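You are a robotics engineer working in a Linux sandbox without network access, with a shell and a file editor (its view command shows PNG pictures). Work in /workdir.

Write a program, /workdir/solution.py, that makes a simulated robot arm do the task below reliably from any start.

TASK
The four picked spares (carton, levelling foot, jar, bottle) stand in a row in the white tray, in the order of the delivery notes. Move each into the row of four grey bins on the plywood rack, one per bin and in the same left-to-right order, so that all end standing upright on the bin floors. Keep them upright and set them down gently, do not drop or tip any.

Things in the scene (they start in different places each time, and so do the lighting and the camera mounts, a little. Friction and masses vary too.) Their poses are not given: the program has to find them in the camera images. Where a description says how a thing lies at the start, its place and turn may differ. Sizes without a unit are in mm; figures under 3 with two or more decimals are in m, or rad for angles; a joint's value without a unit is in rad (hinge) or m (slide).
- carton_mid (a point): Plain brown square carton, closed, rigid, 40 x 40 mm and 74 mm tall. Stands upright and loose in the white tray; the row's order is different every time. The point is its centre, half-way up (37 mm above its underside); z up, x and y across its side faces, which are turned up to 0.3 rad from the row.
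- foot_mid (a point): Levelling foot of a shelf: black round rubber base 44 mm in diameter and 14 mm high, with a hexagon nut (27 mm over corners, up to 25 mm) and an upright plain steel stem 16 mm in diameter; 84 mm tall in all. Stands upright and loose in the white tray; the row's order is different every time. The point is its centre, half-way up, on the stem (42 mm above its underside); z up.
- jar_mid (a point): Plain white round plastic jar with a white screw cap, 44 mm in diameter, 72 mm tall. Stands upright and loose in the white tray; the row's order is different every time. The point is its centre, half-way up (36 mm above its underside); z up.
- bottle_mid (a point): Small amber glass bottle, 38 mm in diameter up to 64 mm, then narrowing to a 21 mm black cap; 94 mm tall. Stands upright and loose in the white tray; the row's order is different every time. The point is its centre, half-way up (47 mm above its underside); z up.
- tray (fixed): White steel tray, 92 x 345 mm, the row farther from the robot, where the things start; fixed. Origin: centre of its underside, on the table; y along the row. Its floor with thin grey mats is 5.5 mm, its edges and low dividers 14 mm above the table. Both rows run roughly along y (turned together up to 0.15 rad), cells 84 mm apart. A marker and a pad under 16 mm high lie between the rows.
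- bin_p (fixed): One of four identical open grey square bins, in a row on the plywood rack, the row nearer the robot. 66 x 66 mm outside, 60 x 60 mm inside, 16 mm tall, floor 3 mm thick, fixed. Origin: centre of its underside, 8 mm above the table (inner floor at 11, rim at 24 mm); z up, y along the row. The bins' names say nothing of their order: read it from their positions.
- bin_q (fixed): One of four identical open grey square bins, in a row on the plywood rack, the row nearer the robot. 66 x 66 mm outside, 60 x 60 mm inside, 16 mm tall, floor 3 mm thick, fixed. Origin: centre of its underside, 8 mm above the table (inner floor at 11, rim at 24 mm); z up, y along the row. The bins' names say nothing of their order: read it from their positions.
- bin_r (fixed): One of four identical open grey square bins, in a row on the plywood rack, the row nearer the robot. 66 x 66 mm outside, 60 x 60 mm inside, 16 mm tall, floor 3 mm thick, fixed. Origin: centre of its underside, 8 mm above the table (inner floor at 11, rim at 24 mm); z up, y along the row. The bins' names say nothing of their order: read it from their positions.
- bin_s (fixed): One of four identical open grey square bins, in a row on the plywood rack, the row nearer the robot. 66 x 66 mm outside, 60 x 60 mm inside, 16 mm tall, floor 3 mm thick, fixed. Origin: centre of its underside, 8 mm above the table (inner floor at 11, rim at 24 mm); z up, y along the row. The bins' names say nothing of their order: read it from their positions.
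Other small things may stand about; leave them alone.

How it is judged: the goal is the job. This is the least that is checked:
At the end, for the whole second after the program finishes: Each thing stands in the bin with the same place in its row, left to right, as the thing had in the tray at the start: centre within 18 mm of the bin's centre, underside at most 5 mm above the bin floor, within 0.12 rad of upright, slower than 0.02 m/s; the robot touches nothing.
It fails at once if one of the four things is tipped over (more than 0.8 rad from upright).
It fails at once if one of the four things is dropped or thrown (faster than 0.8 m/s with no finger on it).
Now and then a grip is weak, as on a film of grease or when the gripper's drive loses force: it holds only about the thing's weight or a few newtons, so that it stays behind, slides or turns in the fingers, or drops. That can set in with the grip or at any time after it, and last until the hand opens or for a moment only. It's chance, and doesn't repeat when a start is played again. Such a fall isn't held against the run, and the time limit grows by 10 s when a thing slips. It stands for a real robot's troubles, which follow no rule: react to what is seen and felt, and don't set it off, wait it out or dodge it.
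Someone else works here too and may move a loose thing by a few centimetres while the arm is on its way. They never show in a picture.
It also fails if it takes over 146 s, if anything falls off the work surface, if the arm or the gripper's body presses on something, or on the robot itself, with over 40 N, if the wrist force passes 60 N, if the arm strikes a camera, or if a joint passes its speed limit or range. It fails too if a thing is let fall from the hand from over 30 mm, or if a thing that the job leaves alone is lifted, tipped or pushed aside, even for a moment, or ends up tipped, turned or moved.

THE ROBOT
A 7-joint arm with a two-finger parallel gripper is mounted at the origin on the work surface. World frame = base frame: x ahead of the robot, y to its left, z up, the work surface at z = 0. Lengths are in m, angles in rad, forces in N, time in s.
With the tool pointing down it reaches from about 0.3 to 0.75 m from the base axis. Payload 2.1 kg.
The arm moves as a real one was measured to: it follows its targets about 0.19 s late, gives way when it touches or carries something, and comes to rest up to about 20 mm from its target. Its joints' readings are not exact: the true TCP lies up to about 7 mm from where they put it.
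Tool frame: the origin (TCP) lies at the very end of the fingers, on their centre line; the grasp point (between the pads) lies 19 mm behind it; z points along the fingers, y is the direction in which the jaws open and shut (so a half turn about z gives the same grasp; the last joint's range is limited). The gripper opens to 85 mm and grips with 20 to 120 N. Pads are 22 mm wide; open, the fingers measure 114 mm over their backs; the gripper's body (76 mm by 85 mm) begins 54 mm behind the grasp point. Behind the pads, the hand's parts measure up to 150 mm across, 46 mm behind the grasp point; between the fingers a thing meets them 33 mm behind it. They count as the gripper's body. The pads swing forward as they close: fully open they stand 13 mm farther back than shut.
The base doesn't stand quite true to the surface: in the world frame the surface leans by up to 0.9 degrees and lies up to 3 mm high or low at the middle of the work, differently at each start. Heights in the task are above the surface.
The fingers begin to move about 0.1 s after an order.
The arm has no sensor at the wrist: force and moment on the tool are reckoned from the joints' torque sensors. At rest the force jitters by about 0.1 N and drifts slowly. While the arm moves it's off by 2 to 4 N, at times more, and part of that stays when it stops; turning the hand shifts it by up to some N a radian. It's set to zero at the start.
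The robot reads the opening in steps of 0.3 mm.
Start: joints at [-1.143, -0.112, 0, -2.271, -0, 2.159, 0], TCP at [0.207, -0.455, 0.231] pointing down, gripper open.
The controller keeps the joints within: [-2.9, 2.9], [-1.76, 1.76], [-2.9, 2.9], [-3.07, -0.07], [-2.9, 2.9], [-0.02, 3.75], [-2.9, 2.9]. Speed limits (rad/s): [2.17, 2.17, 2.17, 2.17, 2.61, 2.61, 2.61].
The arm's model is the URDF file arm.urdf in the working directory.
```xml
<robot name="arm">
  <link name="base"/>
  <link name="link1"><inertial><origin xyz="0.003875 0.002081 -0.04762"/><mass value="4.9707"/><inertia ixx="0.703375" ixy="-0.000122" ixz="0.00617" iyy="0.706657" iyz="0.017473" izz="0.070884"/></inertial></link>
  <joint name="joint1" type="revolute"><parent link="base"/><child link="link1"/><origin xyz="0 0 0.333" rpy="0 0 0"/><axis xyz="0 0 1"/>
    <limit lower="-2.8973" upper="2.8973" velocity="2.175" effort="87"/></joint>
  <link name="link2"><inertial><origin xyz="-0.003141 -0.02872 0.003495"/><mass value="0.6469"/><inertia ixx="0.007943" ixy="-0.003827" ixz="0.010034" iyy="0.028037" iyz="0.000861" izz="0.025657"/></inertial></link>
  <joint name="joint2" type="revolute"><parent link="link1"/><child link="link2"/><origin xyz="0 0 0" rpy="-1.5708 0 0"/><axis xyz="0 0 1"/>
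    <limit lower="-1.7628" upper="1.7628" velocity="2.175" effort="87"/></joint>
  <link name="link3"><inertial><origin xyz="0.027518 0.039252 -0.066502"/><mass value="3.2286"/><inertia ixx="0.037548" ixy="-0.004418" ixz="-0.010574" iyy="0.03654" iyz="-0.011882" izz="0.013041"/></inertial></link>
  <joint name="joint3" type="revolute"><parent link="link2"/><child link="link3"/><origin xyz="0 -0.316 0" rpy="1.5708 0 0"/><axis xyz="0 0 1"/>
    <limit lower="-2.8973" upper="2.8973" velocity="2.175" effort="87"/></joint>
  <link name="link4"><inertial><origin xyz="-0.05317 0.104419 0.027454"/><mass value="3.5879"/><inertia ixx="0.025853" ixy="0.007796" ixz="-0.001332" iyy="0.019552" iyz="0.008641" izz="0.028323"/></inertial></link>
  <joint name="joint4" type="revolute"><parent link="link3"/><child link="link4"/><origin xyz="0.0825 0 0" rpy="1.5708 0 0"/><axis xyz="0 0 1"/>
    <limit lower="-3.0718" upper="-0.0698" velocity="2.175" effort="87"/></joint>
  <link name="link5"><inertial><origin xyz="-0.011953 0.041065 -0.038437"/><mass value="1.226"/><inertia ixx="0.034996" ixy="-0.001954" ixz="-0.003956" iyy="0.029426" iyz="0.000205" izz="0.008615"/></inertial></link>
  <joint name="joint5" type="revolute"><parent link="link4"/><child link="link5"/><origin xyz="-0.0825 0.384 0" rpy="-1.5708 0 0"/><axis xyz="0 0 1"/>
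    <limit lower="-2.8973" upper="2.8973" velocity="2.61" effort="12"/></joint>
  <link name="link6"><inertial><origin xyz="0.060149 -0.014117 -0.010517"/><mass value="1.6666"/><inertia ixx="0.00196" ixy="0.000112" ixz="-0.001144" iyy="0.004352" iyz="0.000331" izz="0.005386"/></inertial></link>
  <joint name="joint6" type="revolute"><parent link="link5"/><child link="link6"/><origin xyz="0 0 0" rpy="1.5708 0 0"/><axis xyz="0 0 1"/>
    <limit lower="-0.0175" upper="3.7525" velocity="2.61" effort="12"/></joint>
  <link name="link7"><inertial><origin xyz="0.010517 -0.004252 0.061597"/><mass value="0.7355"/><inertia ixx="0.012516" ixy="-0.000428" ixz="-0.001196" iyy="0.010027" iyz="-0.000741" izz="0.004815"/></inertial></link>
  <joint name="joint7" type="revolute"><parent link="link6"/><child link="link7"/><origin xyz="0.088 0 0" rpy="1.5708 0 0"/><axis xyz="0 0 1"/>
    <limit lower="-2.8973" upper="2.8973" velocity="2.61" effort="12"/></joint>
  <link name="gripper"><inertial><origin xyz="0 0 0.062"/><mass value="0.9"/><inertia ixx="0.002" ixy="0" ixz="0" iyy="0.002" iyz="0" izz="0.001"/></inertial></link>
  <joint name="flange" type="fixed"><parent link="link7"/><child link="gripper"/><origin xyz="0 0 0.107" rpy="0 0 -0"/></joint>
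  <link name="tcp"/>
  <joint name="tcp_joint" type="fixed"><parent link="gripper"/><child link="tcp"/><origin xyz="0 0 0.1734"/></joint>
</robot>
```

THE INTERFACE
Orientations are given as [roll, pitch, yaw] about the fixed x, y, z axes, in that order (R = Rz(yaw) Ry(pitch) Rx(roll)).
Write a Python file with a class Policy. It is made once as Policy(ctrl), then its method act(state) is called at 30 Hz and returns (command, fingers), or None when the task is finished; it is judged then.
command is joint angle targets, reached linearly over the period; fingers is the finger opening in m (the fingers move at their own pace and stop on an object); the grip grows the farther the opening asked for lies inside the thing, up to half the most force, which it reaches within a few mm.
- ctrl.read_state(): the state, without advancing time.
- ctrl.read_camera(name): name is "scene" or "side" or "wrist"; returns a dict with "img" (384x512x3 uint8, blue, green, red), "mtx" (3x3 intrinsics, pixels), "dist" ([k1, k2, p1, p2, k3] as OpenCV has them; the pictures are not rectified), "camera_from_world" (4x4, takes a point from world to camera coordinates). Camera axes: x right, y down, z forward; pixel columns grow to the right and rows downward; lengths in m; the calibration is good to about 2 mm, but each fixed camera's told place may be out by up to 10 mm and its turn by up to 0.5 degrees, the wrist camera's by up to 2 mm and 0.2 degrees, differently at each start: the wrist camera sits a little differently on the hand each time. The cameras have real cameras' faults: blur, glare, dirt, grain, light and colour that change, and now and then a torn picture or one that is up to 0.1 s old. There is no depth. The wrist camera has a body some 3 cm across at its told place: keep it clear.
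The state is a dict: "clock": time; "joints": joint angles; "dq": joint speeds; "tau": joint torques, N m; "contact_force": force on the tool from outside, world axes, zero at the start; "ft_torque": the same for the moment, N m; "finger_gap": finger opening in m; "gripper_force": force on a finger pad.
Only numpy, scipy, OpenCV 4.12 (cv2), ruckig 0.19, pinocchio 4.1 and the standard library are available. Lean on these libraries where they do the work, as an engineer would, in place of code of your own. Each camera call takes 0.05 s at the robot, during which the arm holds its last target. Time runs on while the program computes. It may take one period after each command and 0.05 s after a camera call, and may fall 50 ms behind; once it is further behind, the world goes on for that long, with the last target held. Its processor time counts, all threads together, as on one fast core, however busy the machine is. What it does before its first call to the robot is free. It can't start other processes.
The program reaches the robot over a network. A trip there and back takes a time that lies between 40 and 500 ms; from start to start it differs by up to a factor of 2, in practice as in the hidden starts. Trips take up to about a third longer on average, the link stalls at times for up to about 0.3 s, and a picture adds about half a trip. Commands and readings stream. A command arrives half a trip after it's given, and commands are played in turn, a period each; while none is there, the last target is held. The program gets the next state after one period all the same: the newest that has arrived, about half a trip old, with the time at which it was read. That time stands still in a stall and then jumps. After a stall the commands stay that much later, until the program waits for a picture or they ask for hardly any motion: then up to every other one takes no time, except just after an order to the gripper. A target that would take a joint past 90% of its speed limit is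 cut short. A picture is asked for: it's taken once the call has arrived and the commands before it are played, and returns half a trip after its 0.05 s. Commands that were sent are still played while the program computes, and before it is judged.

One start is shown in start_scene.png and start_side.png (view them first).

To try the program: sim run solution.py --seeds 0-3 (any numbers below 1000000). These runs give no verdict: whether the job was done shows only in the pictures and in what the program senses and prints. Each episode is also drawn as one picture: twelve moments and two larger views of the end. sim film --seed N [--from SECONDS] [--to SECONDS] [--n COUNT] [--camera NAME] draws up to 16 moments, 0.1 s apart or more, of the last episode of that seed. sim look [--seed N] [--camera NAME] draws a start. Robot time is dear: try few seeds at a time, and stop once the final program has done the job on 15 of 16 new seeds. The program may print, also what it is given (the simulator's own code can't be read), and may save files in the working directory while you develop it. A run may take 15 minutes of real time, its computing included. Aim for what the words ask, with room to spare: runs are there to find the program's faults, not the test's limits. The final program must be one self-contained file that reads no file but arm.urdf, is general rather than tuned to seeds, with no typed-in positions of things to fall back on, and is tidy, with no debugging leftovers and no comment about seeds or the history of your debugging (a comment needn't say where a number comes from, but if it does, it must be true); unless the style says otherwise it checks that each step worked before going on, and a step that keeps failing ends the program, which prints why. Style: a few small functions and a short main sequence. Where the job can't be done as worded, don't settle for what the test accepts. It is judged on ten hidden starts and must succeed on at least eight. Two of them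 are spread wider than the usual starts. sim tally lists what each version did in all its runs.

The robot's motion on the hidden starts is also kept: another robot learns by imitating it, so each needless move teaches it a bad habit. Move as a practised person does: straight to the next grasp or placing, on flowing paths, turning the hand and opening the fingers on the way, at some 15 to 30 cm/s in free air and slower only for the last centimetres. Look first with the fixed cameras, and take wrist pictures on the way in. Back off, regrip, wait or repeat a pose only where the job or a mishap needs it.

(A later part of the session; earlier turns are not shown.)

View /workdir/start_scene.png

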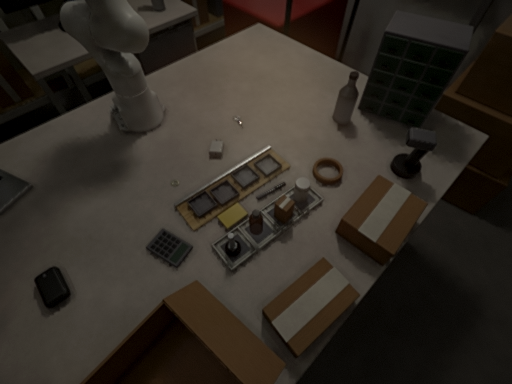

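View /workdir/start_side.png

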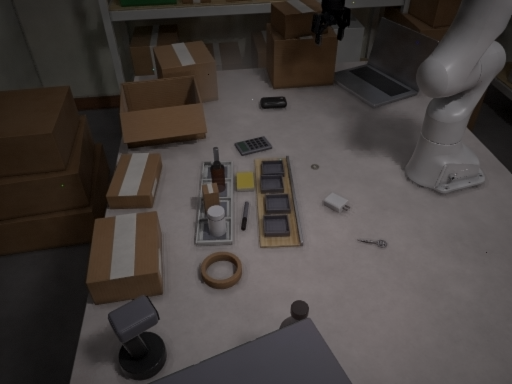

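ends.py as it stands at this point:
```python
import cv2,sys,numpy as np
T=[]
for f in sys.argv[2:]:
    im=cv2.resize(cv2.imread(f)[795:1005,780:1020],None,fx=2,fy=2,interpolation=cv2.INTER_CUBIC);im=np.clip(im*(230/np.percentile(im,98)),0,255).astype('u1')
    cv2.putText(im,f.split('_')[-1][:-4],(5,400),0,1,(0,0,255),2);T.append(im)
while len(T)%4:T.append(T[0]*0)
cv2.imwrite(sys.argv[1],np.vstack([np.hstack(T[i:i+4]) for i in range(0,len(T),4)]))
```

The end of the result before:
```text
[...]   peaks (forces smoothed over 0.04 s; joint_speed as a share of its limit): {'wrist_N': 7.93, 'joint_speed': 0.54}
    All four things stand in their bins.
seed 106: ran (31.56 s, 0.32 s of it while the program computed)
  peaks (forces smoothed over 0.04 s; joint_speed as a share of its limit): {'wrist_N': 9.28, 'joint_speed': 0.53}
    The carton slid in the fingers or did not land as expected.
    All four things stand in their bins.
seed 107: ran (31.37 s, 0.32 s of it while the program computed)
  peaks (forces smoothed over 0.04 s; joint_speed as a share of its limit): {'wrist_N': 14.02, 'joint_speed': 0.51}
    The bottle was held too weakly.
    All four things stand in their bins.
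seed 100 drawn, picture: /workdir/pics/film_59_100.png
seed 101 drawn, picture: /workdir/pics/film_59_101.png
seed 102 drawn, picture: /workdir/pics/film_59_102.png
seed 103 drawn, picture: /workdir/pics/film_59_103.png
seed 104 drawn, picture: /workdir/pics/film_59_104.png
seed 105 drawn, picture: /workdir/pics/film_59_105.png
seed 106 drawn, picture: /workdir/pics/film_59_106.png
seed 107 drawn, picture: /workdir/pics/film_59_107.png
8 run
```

```bash
cd /workdir; sim run solution.py --seeds 108-115 | grep -v 'printed\|drawn'; sim tally | tail -3
cat > ends.py <<'E'
import cv2,sys,numpy as np,glob
for out,S in(('v0.png',range(100,108)),('v1.png',range(108,116))):
    T=[]
    for s in S:
        f=cv2.imread(glob.glob('pics/film_*_%d.png'%s)[0]);n=lambda im:np.clip(im*(235/np.percentile(im,98)),0,255).astype('u1')
        im=np.hstack([n(cv2.resize(f[515:635,985:1125],(490,420),interpolation=cv2.INTER_CUBIC)),n(cv2.resize(f[795:1005,780:1020],(480,420),interpolation=cv2.INTER_CUBIC))])
        cv2.putText(im,str(s),(5,400),0,1,(0,0,255),2);T.append(im)
    cv2.imwrite(out,np.vstack([np.hstack(T[i:i+2]) for i in range(0,8,2)]))
E
python3 ends.py
```

View /workdir/v0.png

View /workdir/v1.png

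```text
seed 108: ran (29.7 s, 0.38 s of it while the program computed)
  peaks (forces smoothed over 0.04 s; joint_speed as a share of its limit): {'wrist_N': 10.17, 'joint_speed': 0.48}
    All four things stand in their bins.
seed 109: ran (29.67 s, 0.32 s of it while the program computed)
  peaks (forces smoothed over 0.04 s; joint_speed as a share of its limit): {'wrist_N': 8.41, 'joint_speed': 0.57}
    All four things stand in their bins.
seed 110: ran (29.69 s, 0.39 s of it while the program computed)
  peaks (forces smoothed over 0.04 s; joint_speed as a share of its limit): {'wrist_N': 7.81, 'joint_speed': 0.52}
    All four things stand in their bins.
seed 111: ran (30.14 s, 0.28 s of it while the program computed)
  peaks (forces smoothed over 0.04 s; joint_speed as a share of its limit): {'wrist_N': 7.78, 'joint_speed': 0.51}
    The carton was held too weakly.
    All four things stand in their bins.
seed 112: ran (28.92 s, 0.36 s of it while the program computed)
  peaks (forces smoothed over 0.04 s; joint_speed as a share of its limit): {'wrist_N': 8.85, 'joint_speed': 0.51}
    All four things stand in their bins.
seed 113: ran (30.38 s, 0.32 s of it while the program computed)
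  peaks (forces smoothed over 0.04 s; joint_speed as a share of its limit): {'wrist_N': 7.26, 'joint_speed': 0.52}
    The foot was held too weakly.
    All four things stand in their bins.
seed 114: ran (32.91 s, 0.32 s of it while the program computed)
  peaks (forces smoothed over 0.04 s; joint_speed as a share of its limit): {'wrist_N': 9.48, 'joint_speed': 0.49}
    The carton slid in the fingers or did not land as expected.
    The jar was held too weakly.
    All four things stand in their bins.
seed 115: ran (29.38 s, 0.42 s of it while the program computed)
  peaks (forces smoothed over 0.04 s; joint_speed as a share of its limit): {'wrist_N': 8.01, 'joint_speed': 0.47}
    The jar was held too weakly.
    All four things stand in their bins.
8 run
version 9, dev.py: 9 runs, on seeds 28-29,31,34-39; peak wrist force 12 N, highest fall 0 mm, largest shift of a thing to be left alone 0 mm
version 10, devdrop.py: 5 runs, on seeds 40-44; peak wrist force 28 N, highest fall 29 mm, largest shift of a thing to be left alone 33 mm
version 11, solution.py as it stands: 16 runs, on seeds 100-115; peak wrist force 14 N, highest fall 0 mm, largest shift of a thing to be left alone 0 mm
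```

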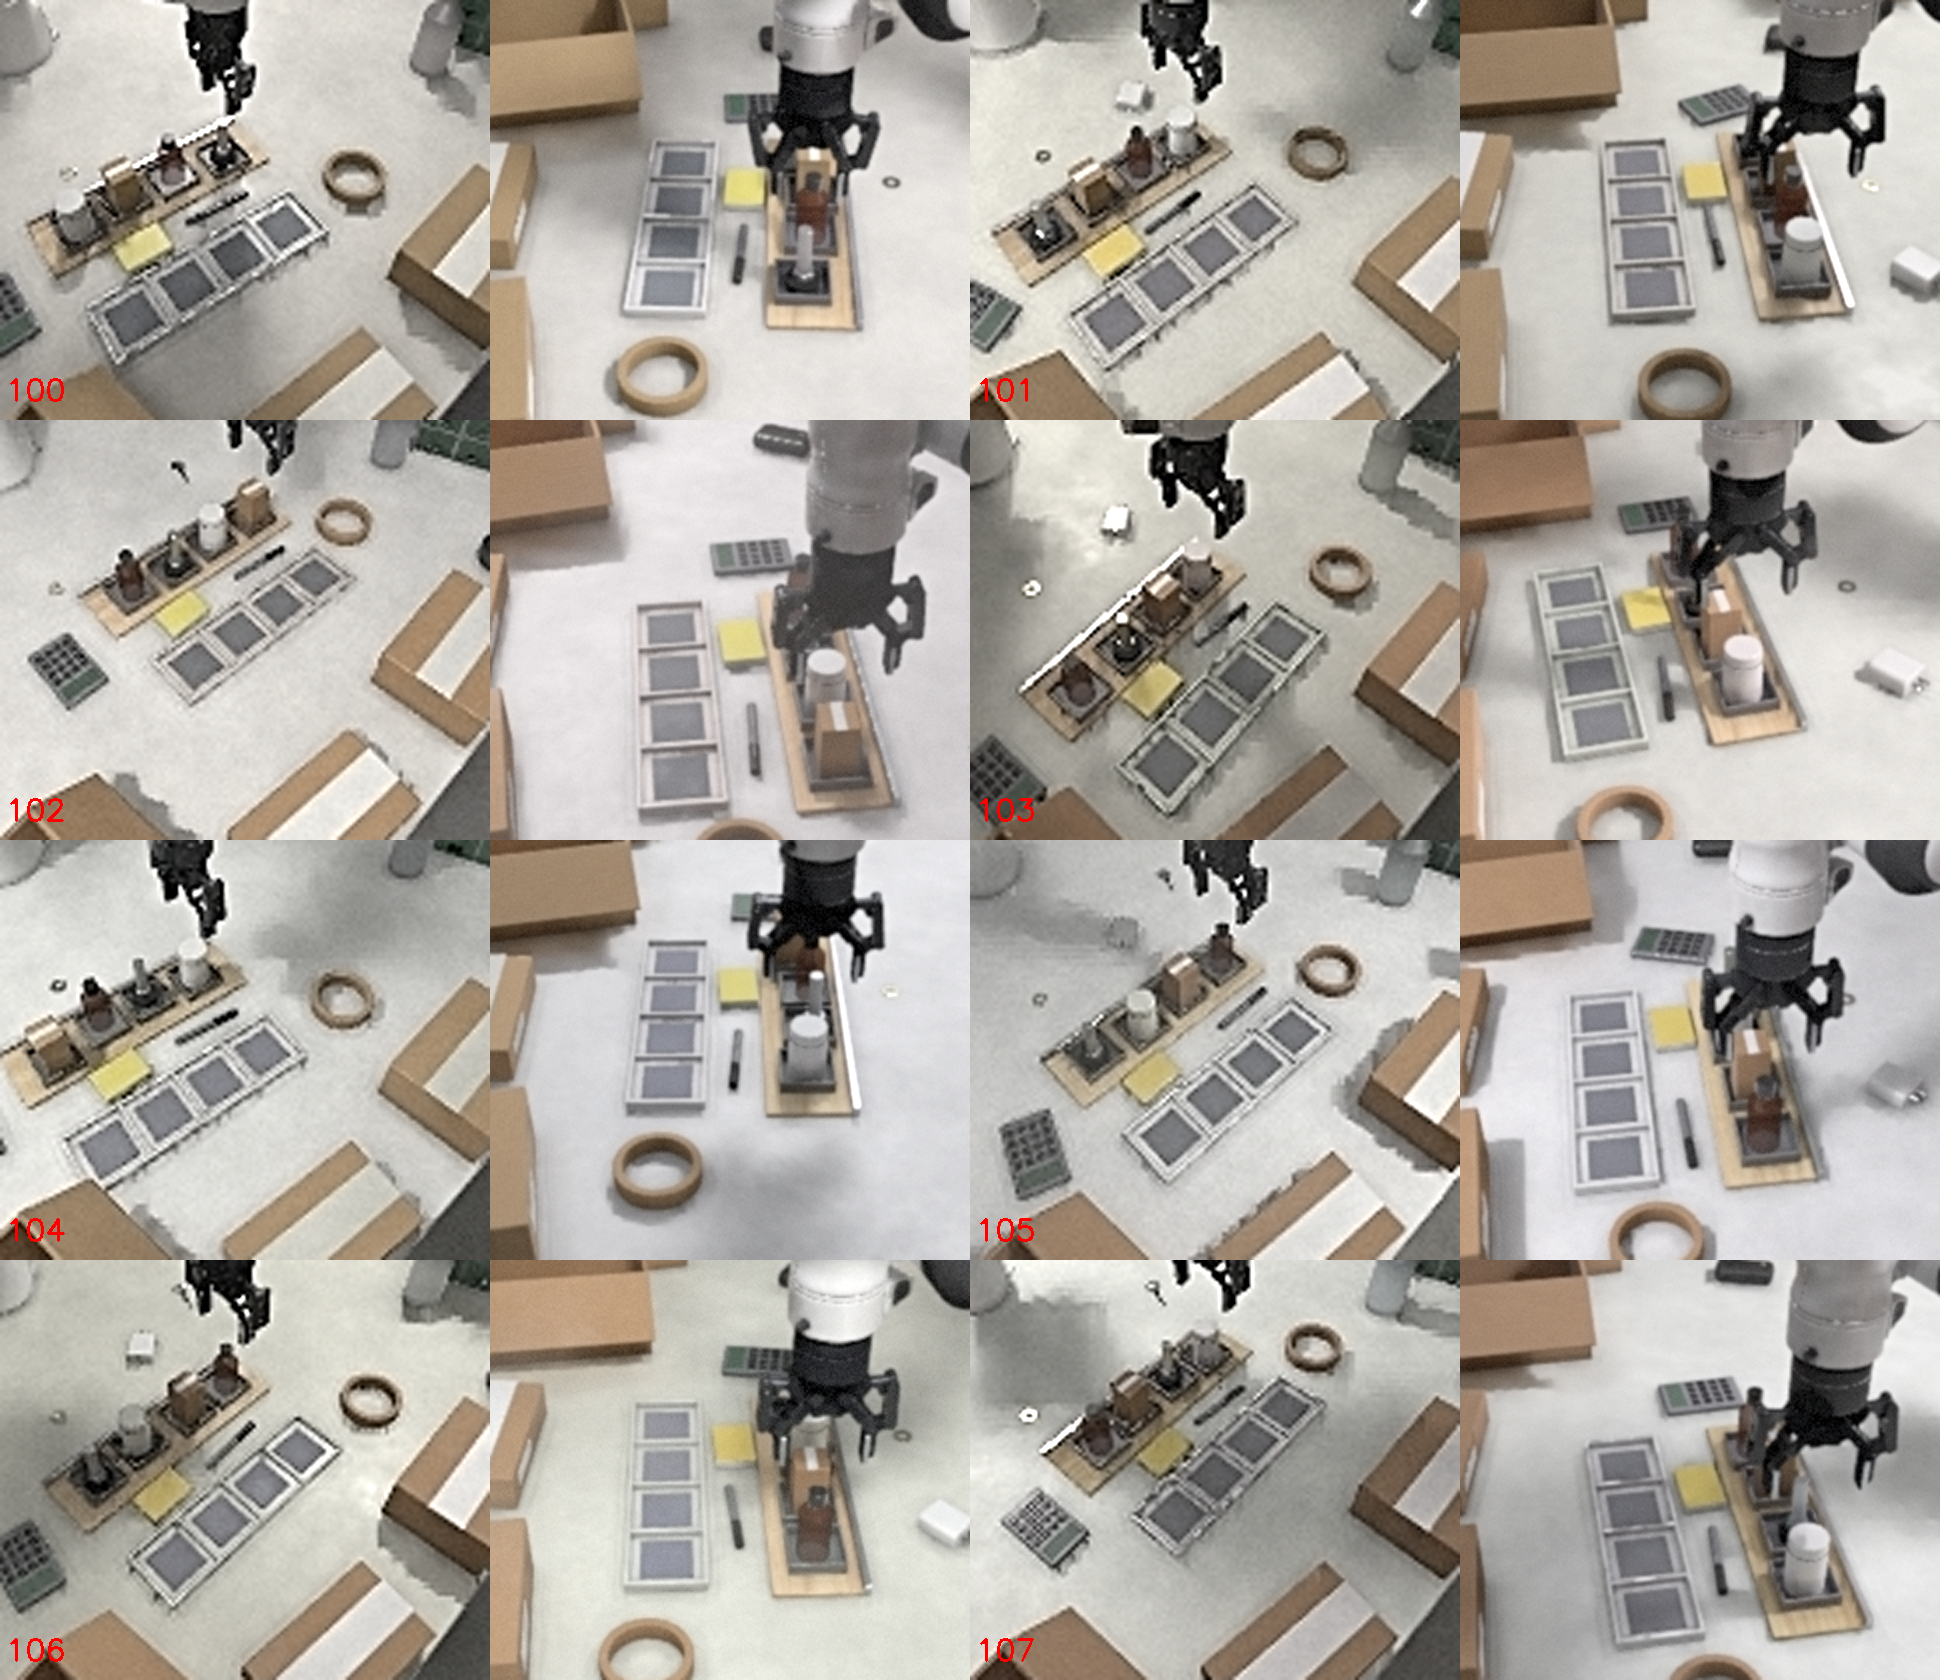

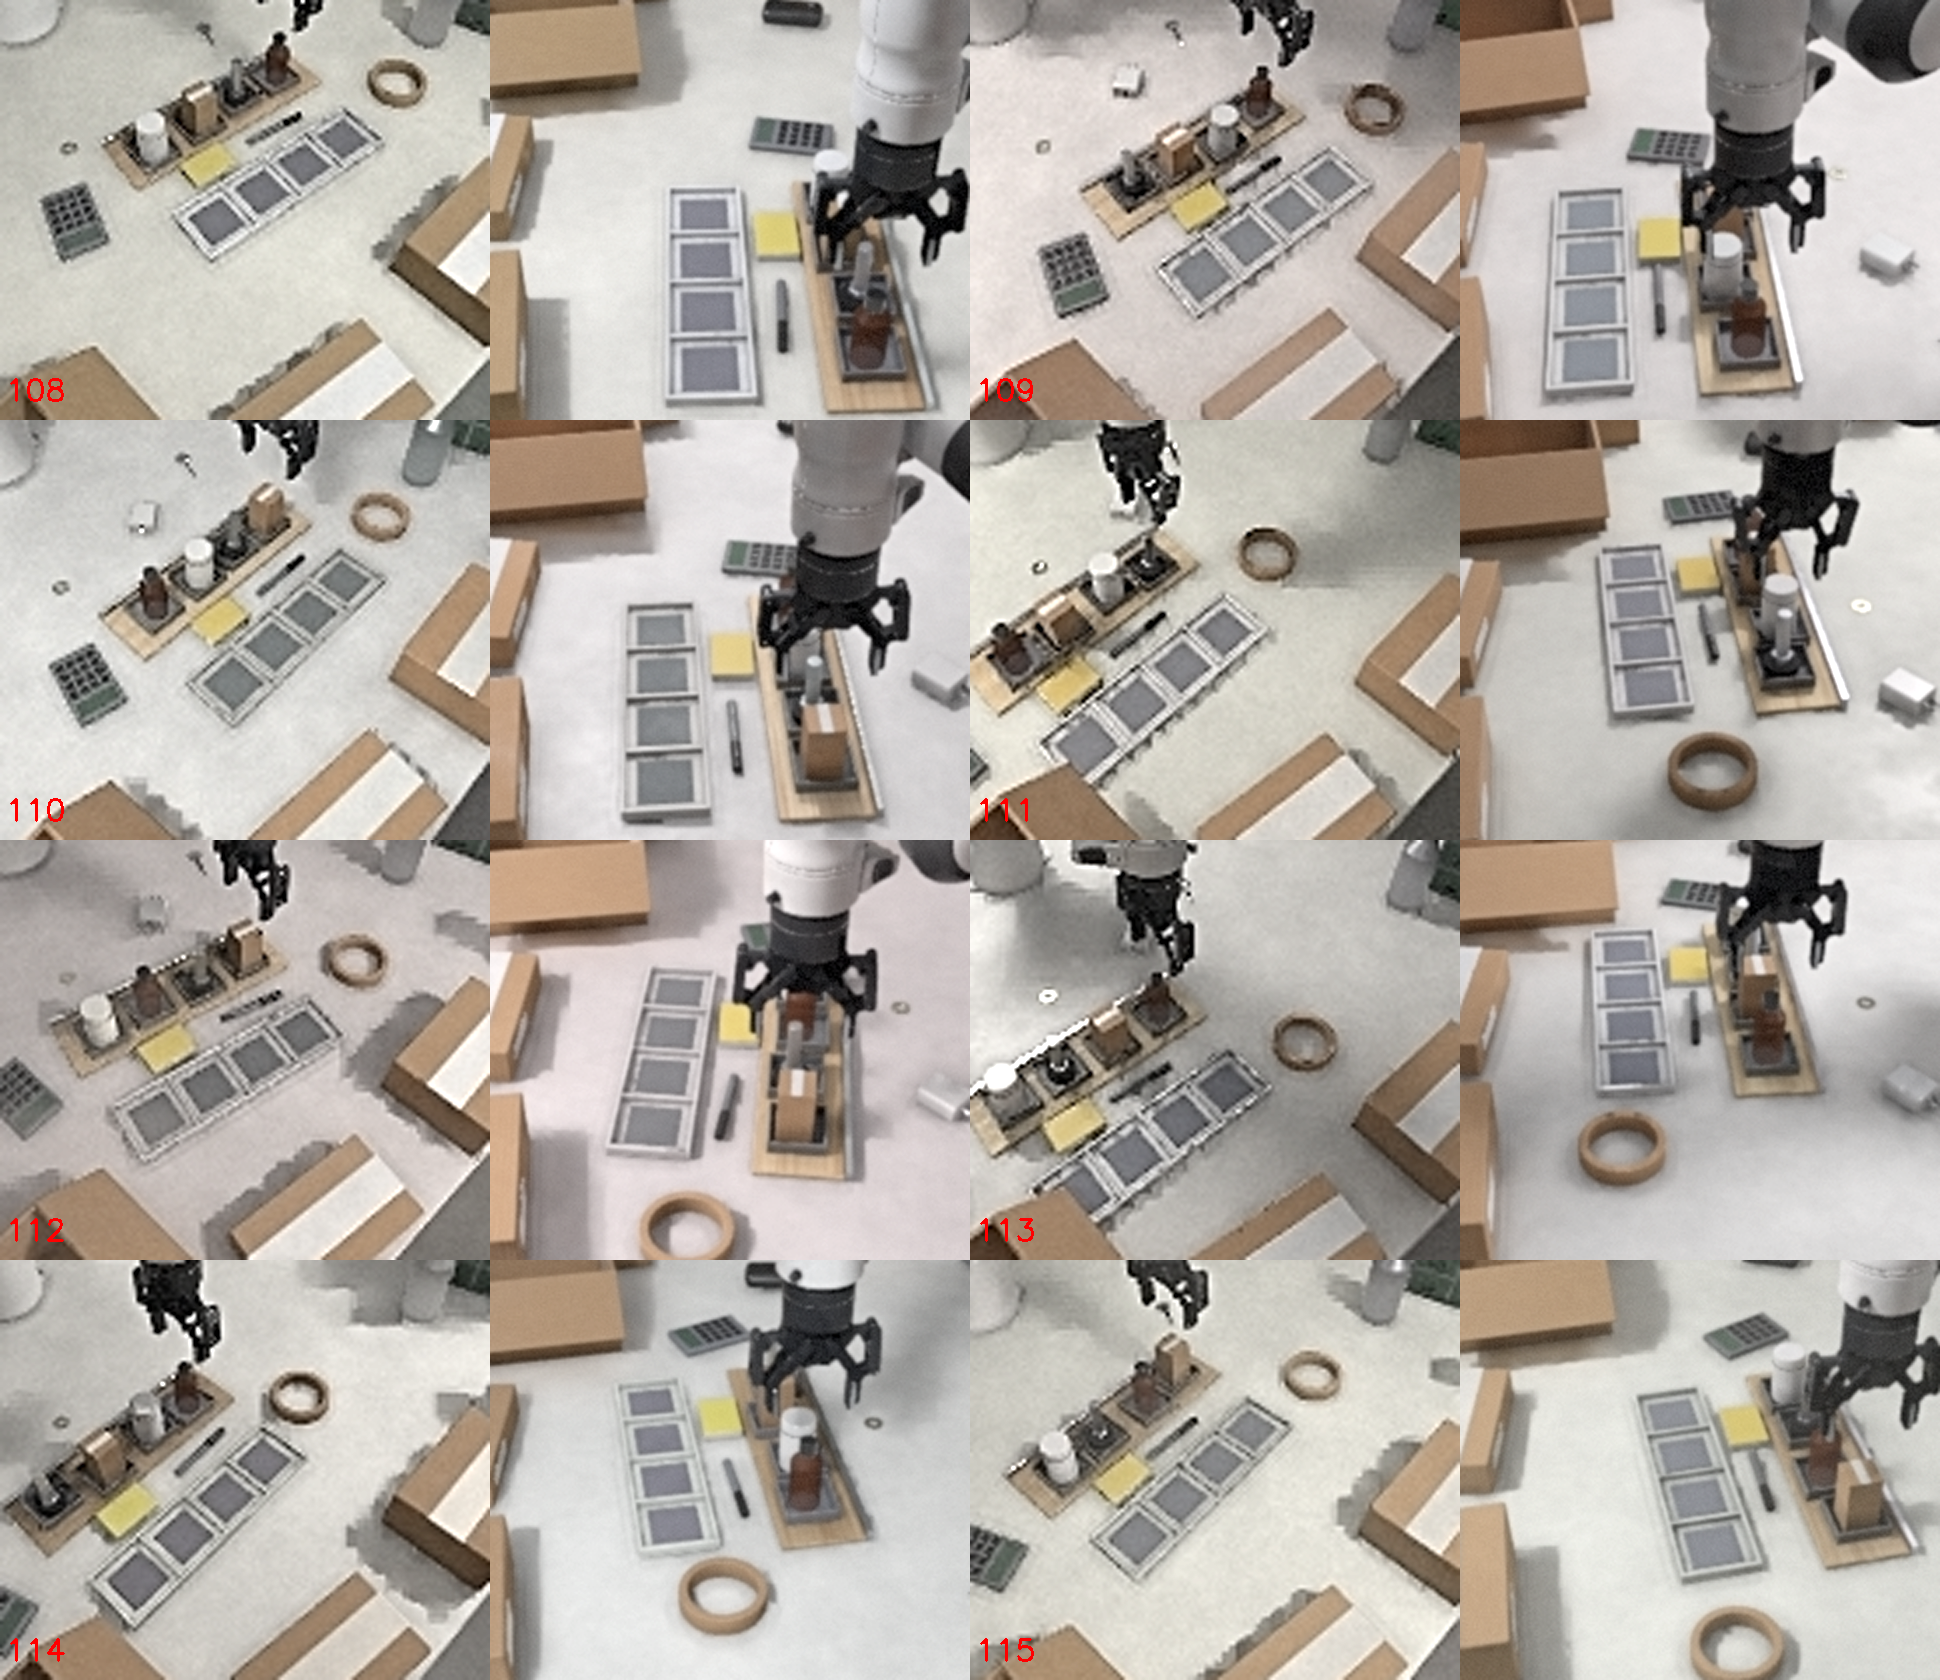

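```bash
cd /workdir; python3 - <<'E'
import cv2,glob,pickle,numpy as np
n=0
for f in sorted(glob.glob('data/run_*')):
    L=pickle.load(open(f,'rb'))['log'];g=[round(l[0]['gripper_force']) for l in L]
    for i in range(12,len(g)-25):
        if g[i]>30 and max(g[i-12:i])<=30:
            n+=1
            if min(g[i:i+14])<25: print(f[-15:-4],g[i:i+16])
print(n,'grips')
T=[]
for s in range(100,116):
    im=cv2.resize(cv2.imread(glob.glob('pics/film_*_%d.png'%s)[0])[65:185,85:225],(420,360),interpolation=cv2.INTER_CUBIC);im=np.clip(im*(235/np.percentile(im,98)),0,255).astype('u1');cv2.putText(im,str(s),(5,30),0,1,(0,0,255),2);T.append(im)
cv2.imwrite('v0.png',np.vstack([np.hstack(T[i:i+4]) for i in range(0,16,4)]))
E
grep -n "print\|seed\|open(\|pickle" solution.py; mkdir -p scratch; mv data scratch/; for f in *.py *.txt; do [ $f = solution.py ] || mv $f scratch/; done; sim tally
```

View /workdir/v0.png

```text
15755757902 [60, 61, 61, 61, 61, 61, 18, 0, 0, 0, 0, 0, 0, 0, 0, 0]
15756389694 [41, 41, 41, 41, 41, 61, 61, 0, 0, 0, 0, 0, 0, 0, 0, 0]
15977905453 [38, 60, 60, 60, 60, 60, 60, 60, 19, 35, 62, 62, 62, 62, 62, 62]
17134810900 [60, 60, 60, 60, 60, 62, 45, 20, 15, 14, 14, 14, 14, 60, 60, 60]
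17134810900 [62, 60, 60, 60, 60, 61, 61, 19, 6, 3, 2, 2, 2, 2, 2, 1]
17181161921 [40, 12, 17, 12, 9, 9, 9, 9, 9, 9, 9, 9, 9, 9, 9, 9]
17181161921 [60, 60, 60, 60, 64, 65, 51, 20, 14, 13, 13, 13, 13, 13, 12, 65]
18365779734 [34, 49, 8, 1, 0, 0, 0, 0, 0, 0, 0, 0, 0, 0, 0, 0]
18365780580 [59, 59, 59, 6, 0, 0, 0, 0, 0, 0, 0, 0, 0, 0, 0, 0]
18365802010 [60, 59, 59, 0, 0, 0, 0, 0, 0, 0, 0, 0, 0, 0, 0, 0]
88737361096 [60, 60, 60, 60, 60, 60, 60, 45, 14, 5, 2, 2, 2, 2, 1, 1]
188 grips
520:            print("All four things stand in their bins.")
522:            print("Stopped:", why)
533:            print(f"The {thing.name} {mishap}.")
718:            print(f"The {thing.name} slid in the fingers or did not land as expected.")
version 1, grab.py: 2 runs, on seeds 0-1; peak wrist force 0 N, highest fall 0 mm, largest shift of a thing to be left alone 0 mm
version 2, survey.py: 4 runs, on seeds 2-5; peak wrist force 2 N, highest fall 0 mm, largest shift of a thing to be left alone 0 mm
version 3, dev.py: 3 runs, on seeds 6-8; peak wrist force 22 N, highest fall 0 mm, largest shift of a thing to be left alone 0 mm
version 4, dev.py: 4 runs, on seeds 6-9; peak wrist force 8 N, highest fall 16 mm, largest shift of a thing to be left alone 0 mm
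version 5, dev.py: 6 runs, on seeds 10-15; peak wrist force 16 N, highest fall 0 mm, largest shift of a thing to be left alone 0 mm
version 6, devdrop.py: 4 runs, on seeds 16-19; peak wrist force 12 N, highest fall 19 mm, largest shift of a thing to be left alone 0 mm
version 7, devdrop.py: 6 runs, on seeds 20-25; peak wrist force 46 N, highest fall 31 mm, largest shift of a thing to be left alone 38 mm
version 8, dev.py: 8 runs, on seeds 26-33; peak wrist force 56 N, highest fall 5 mm, largest shift of a thing to be left alone 25 mm
version 9, dev.py: 9 runs, on seeds 28-29,31,34-39; peak wrist force 12 N, highest fall 0 mm, largest shift of a thing to be left alone 0 mm
version 10, devdrop.py: 5 runs, on seeds 40-44; peak wrist force 28 N, highest fall 29 mm, largest shift of a thing to be left alone 33 mm
version 11, solution.py as it stands: 16 runs, on seeds 100-115; peak wrist force 14 N, highest fall 0 mm, largest shift of a thing to be left alone 0 mm
```

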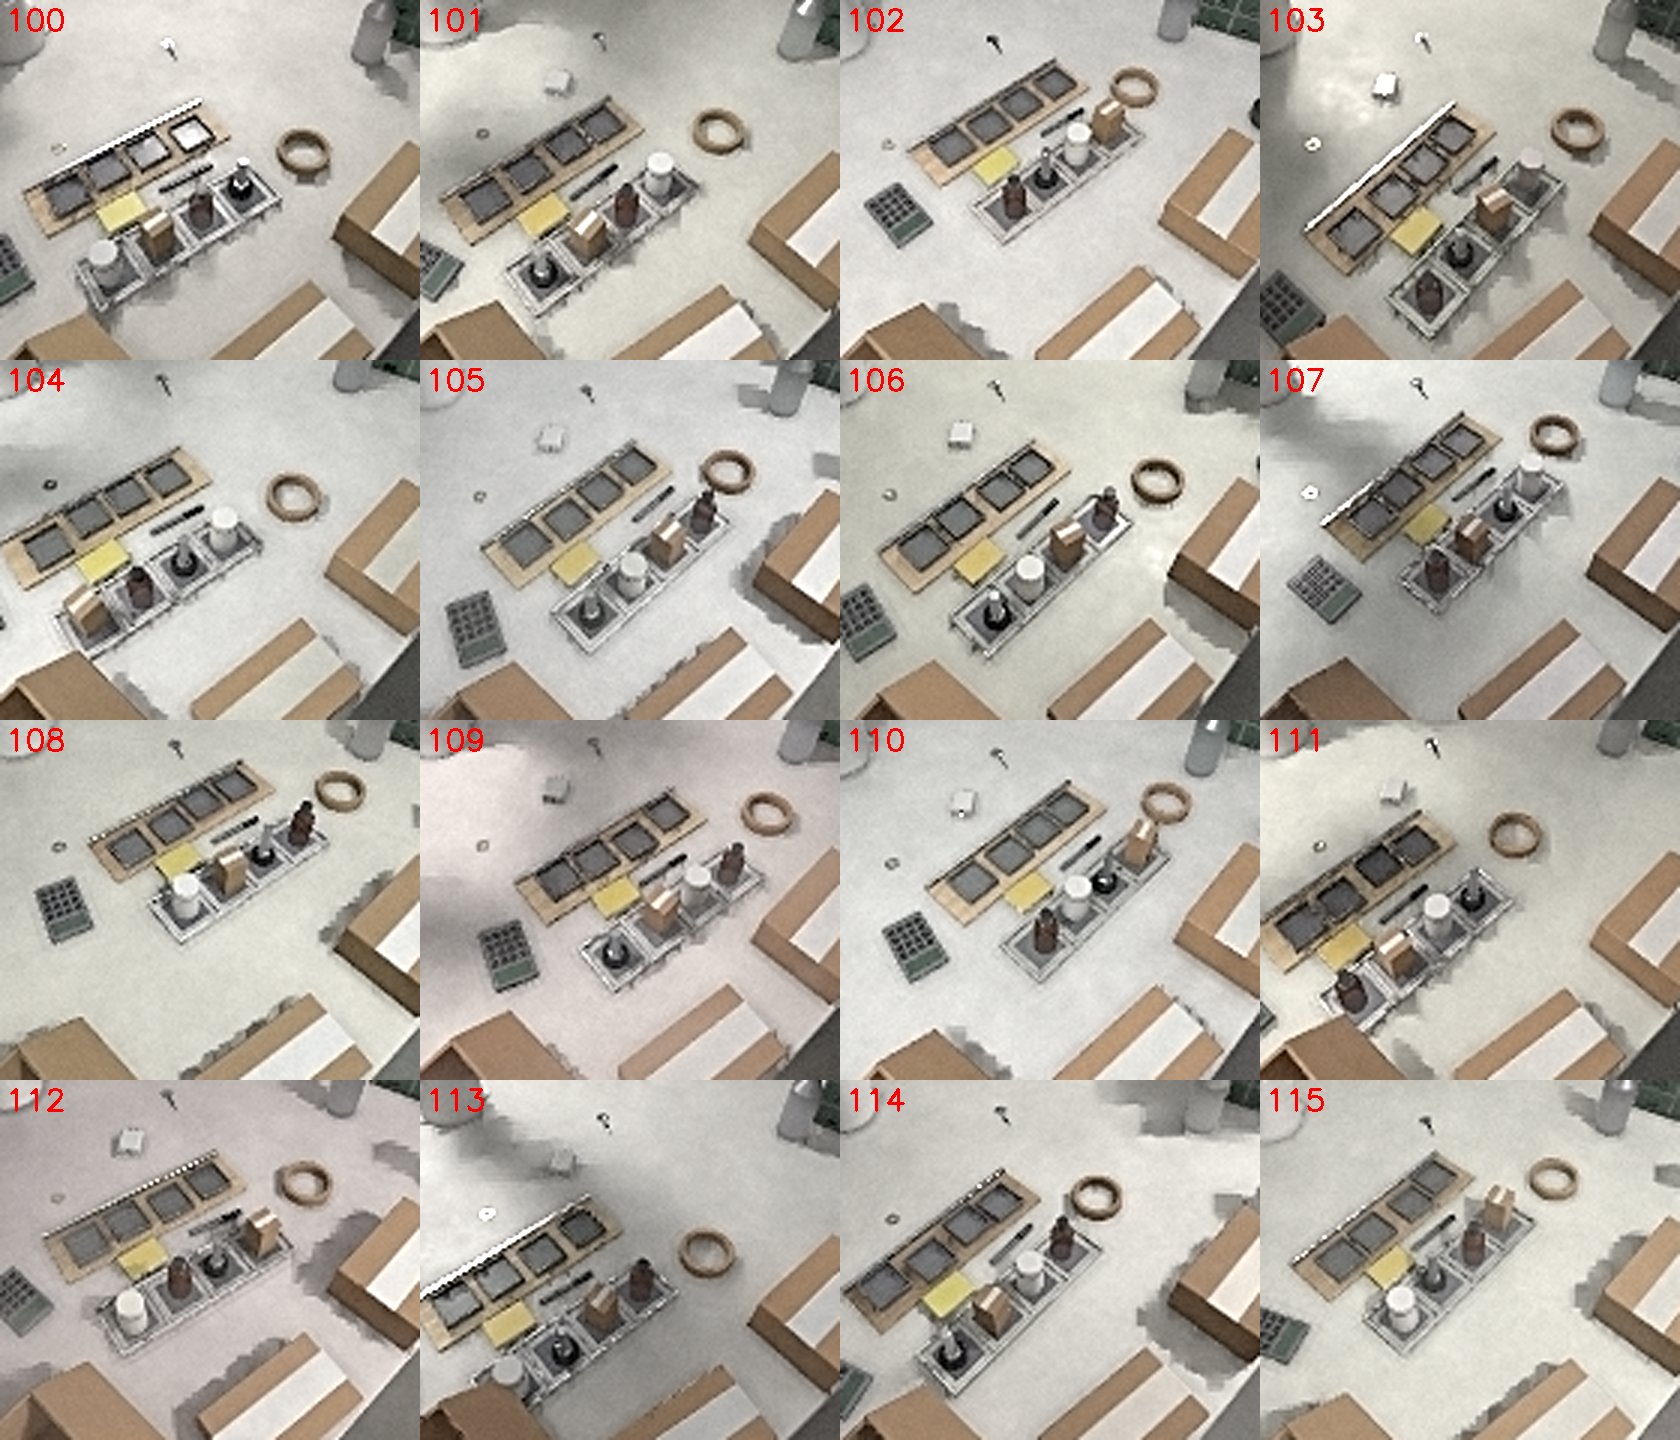

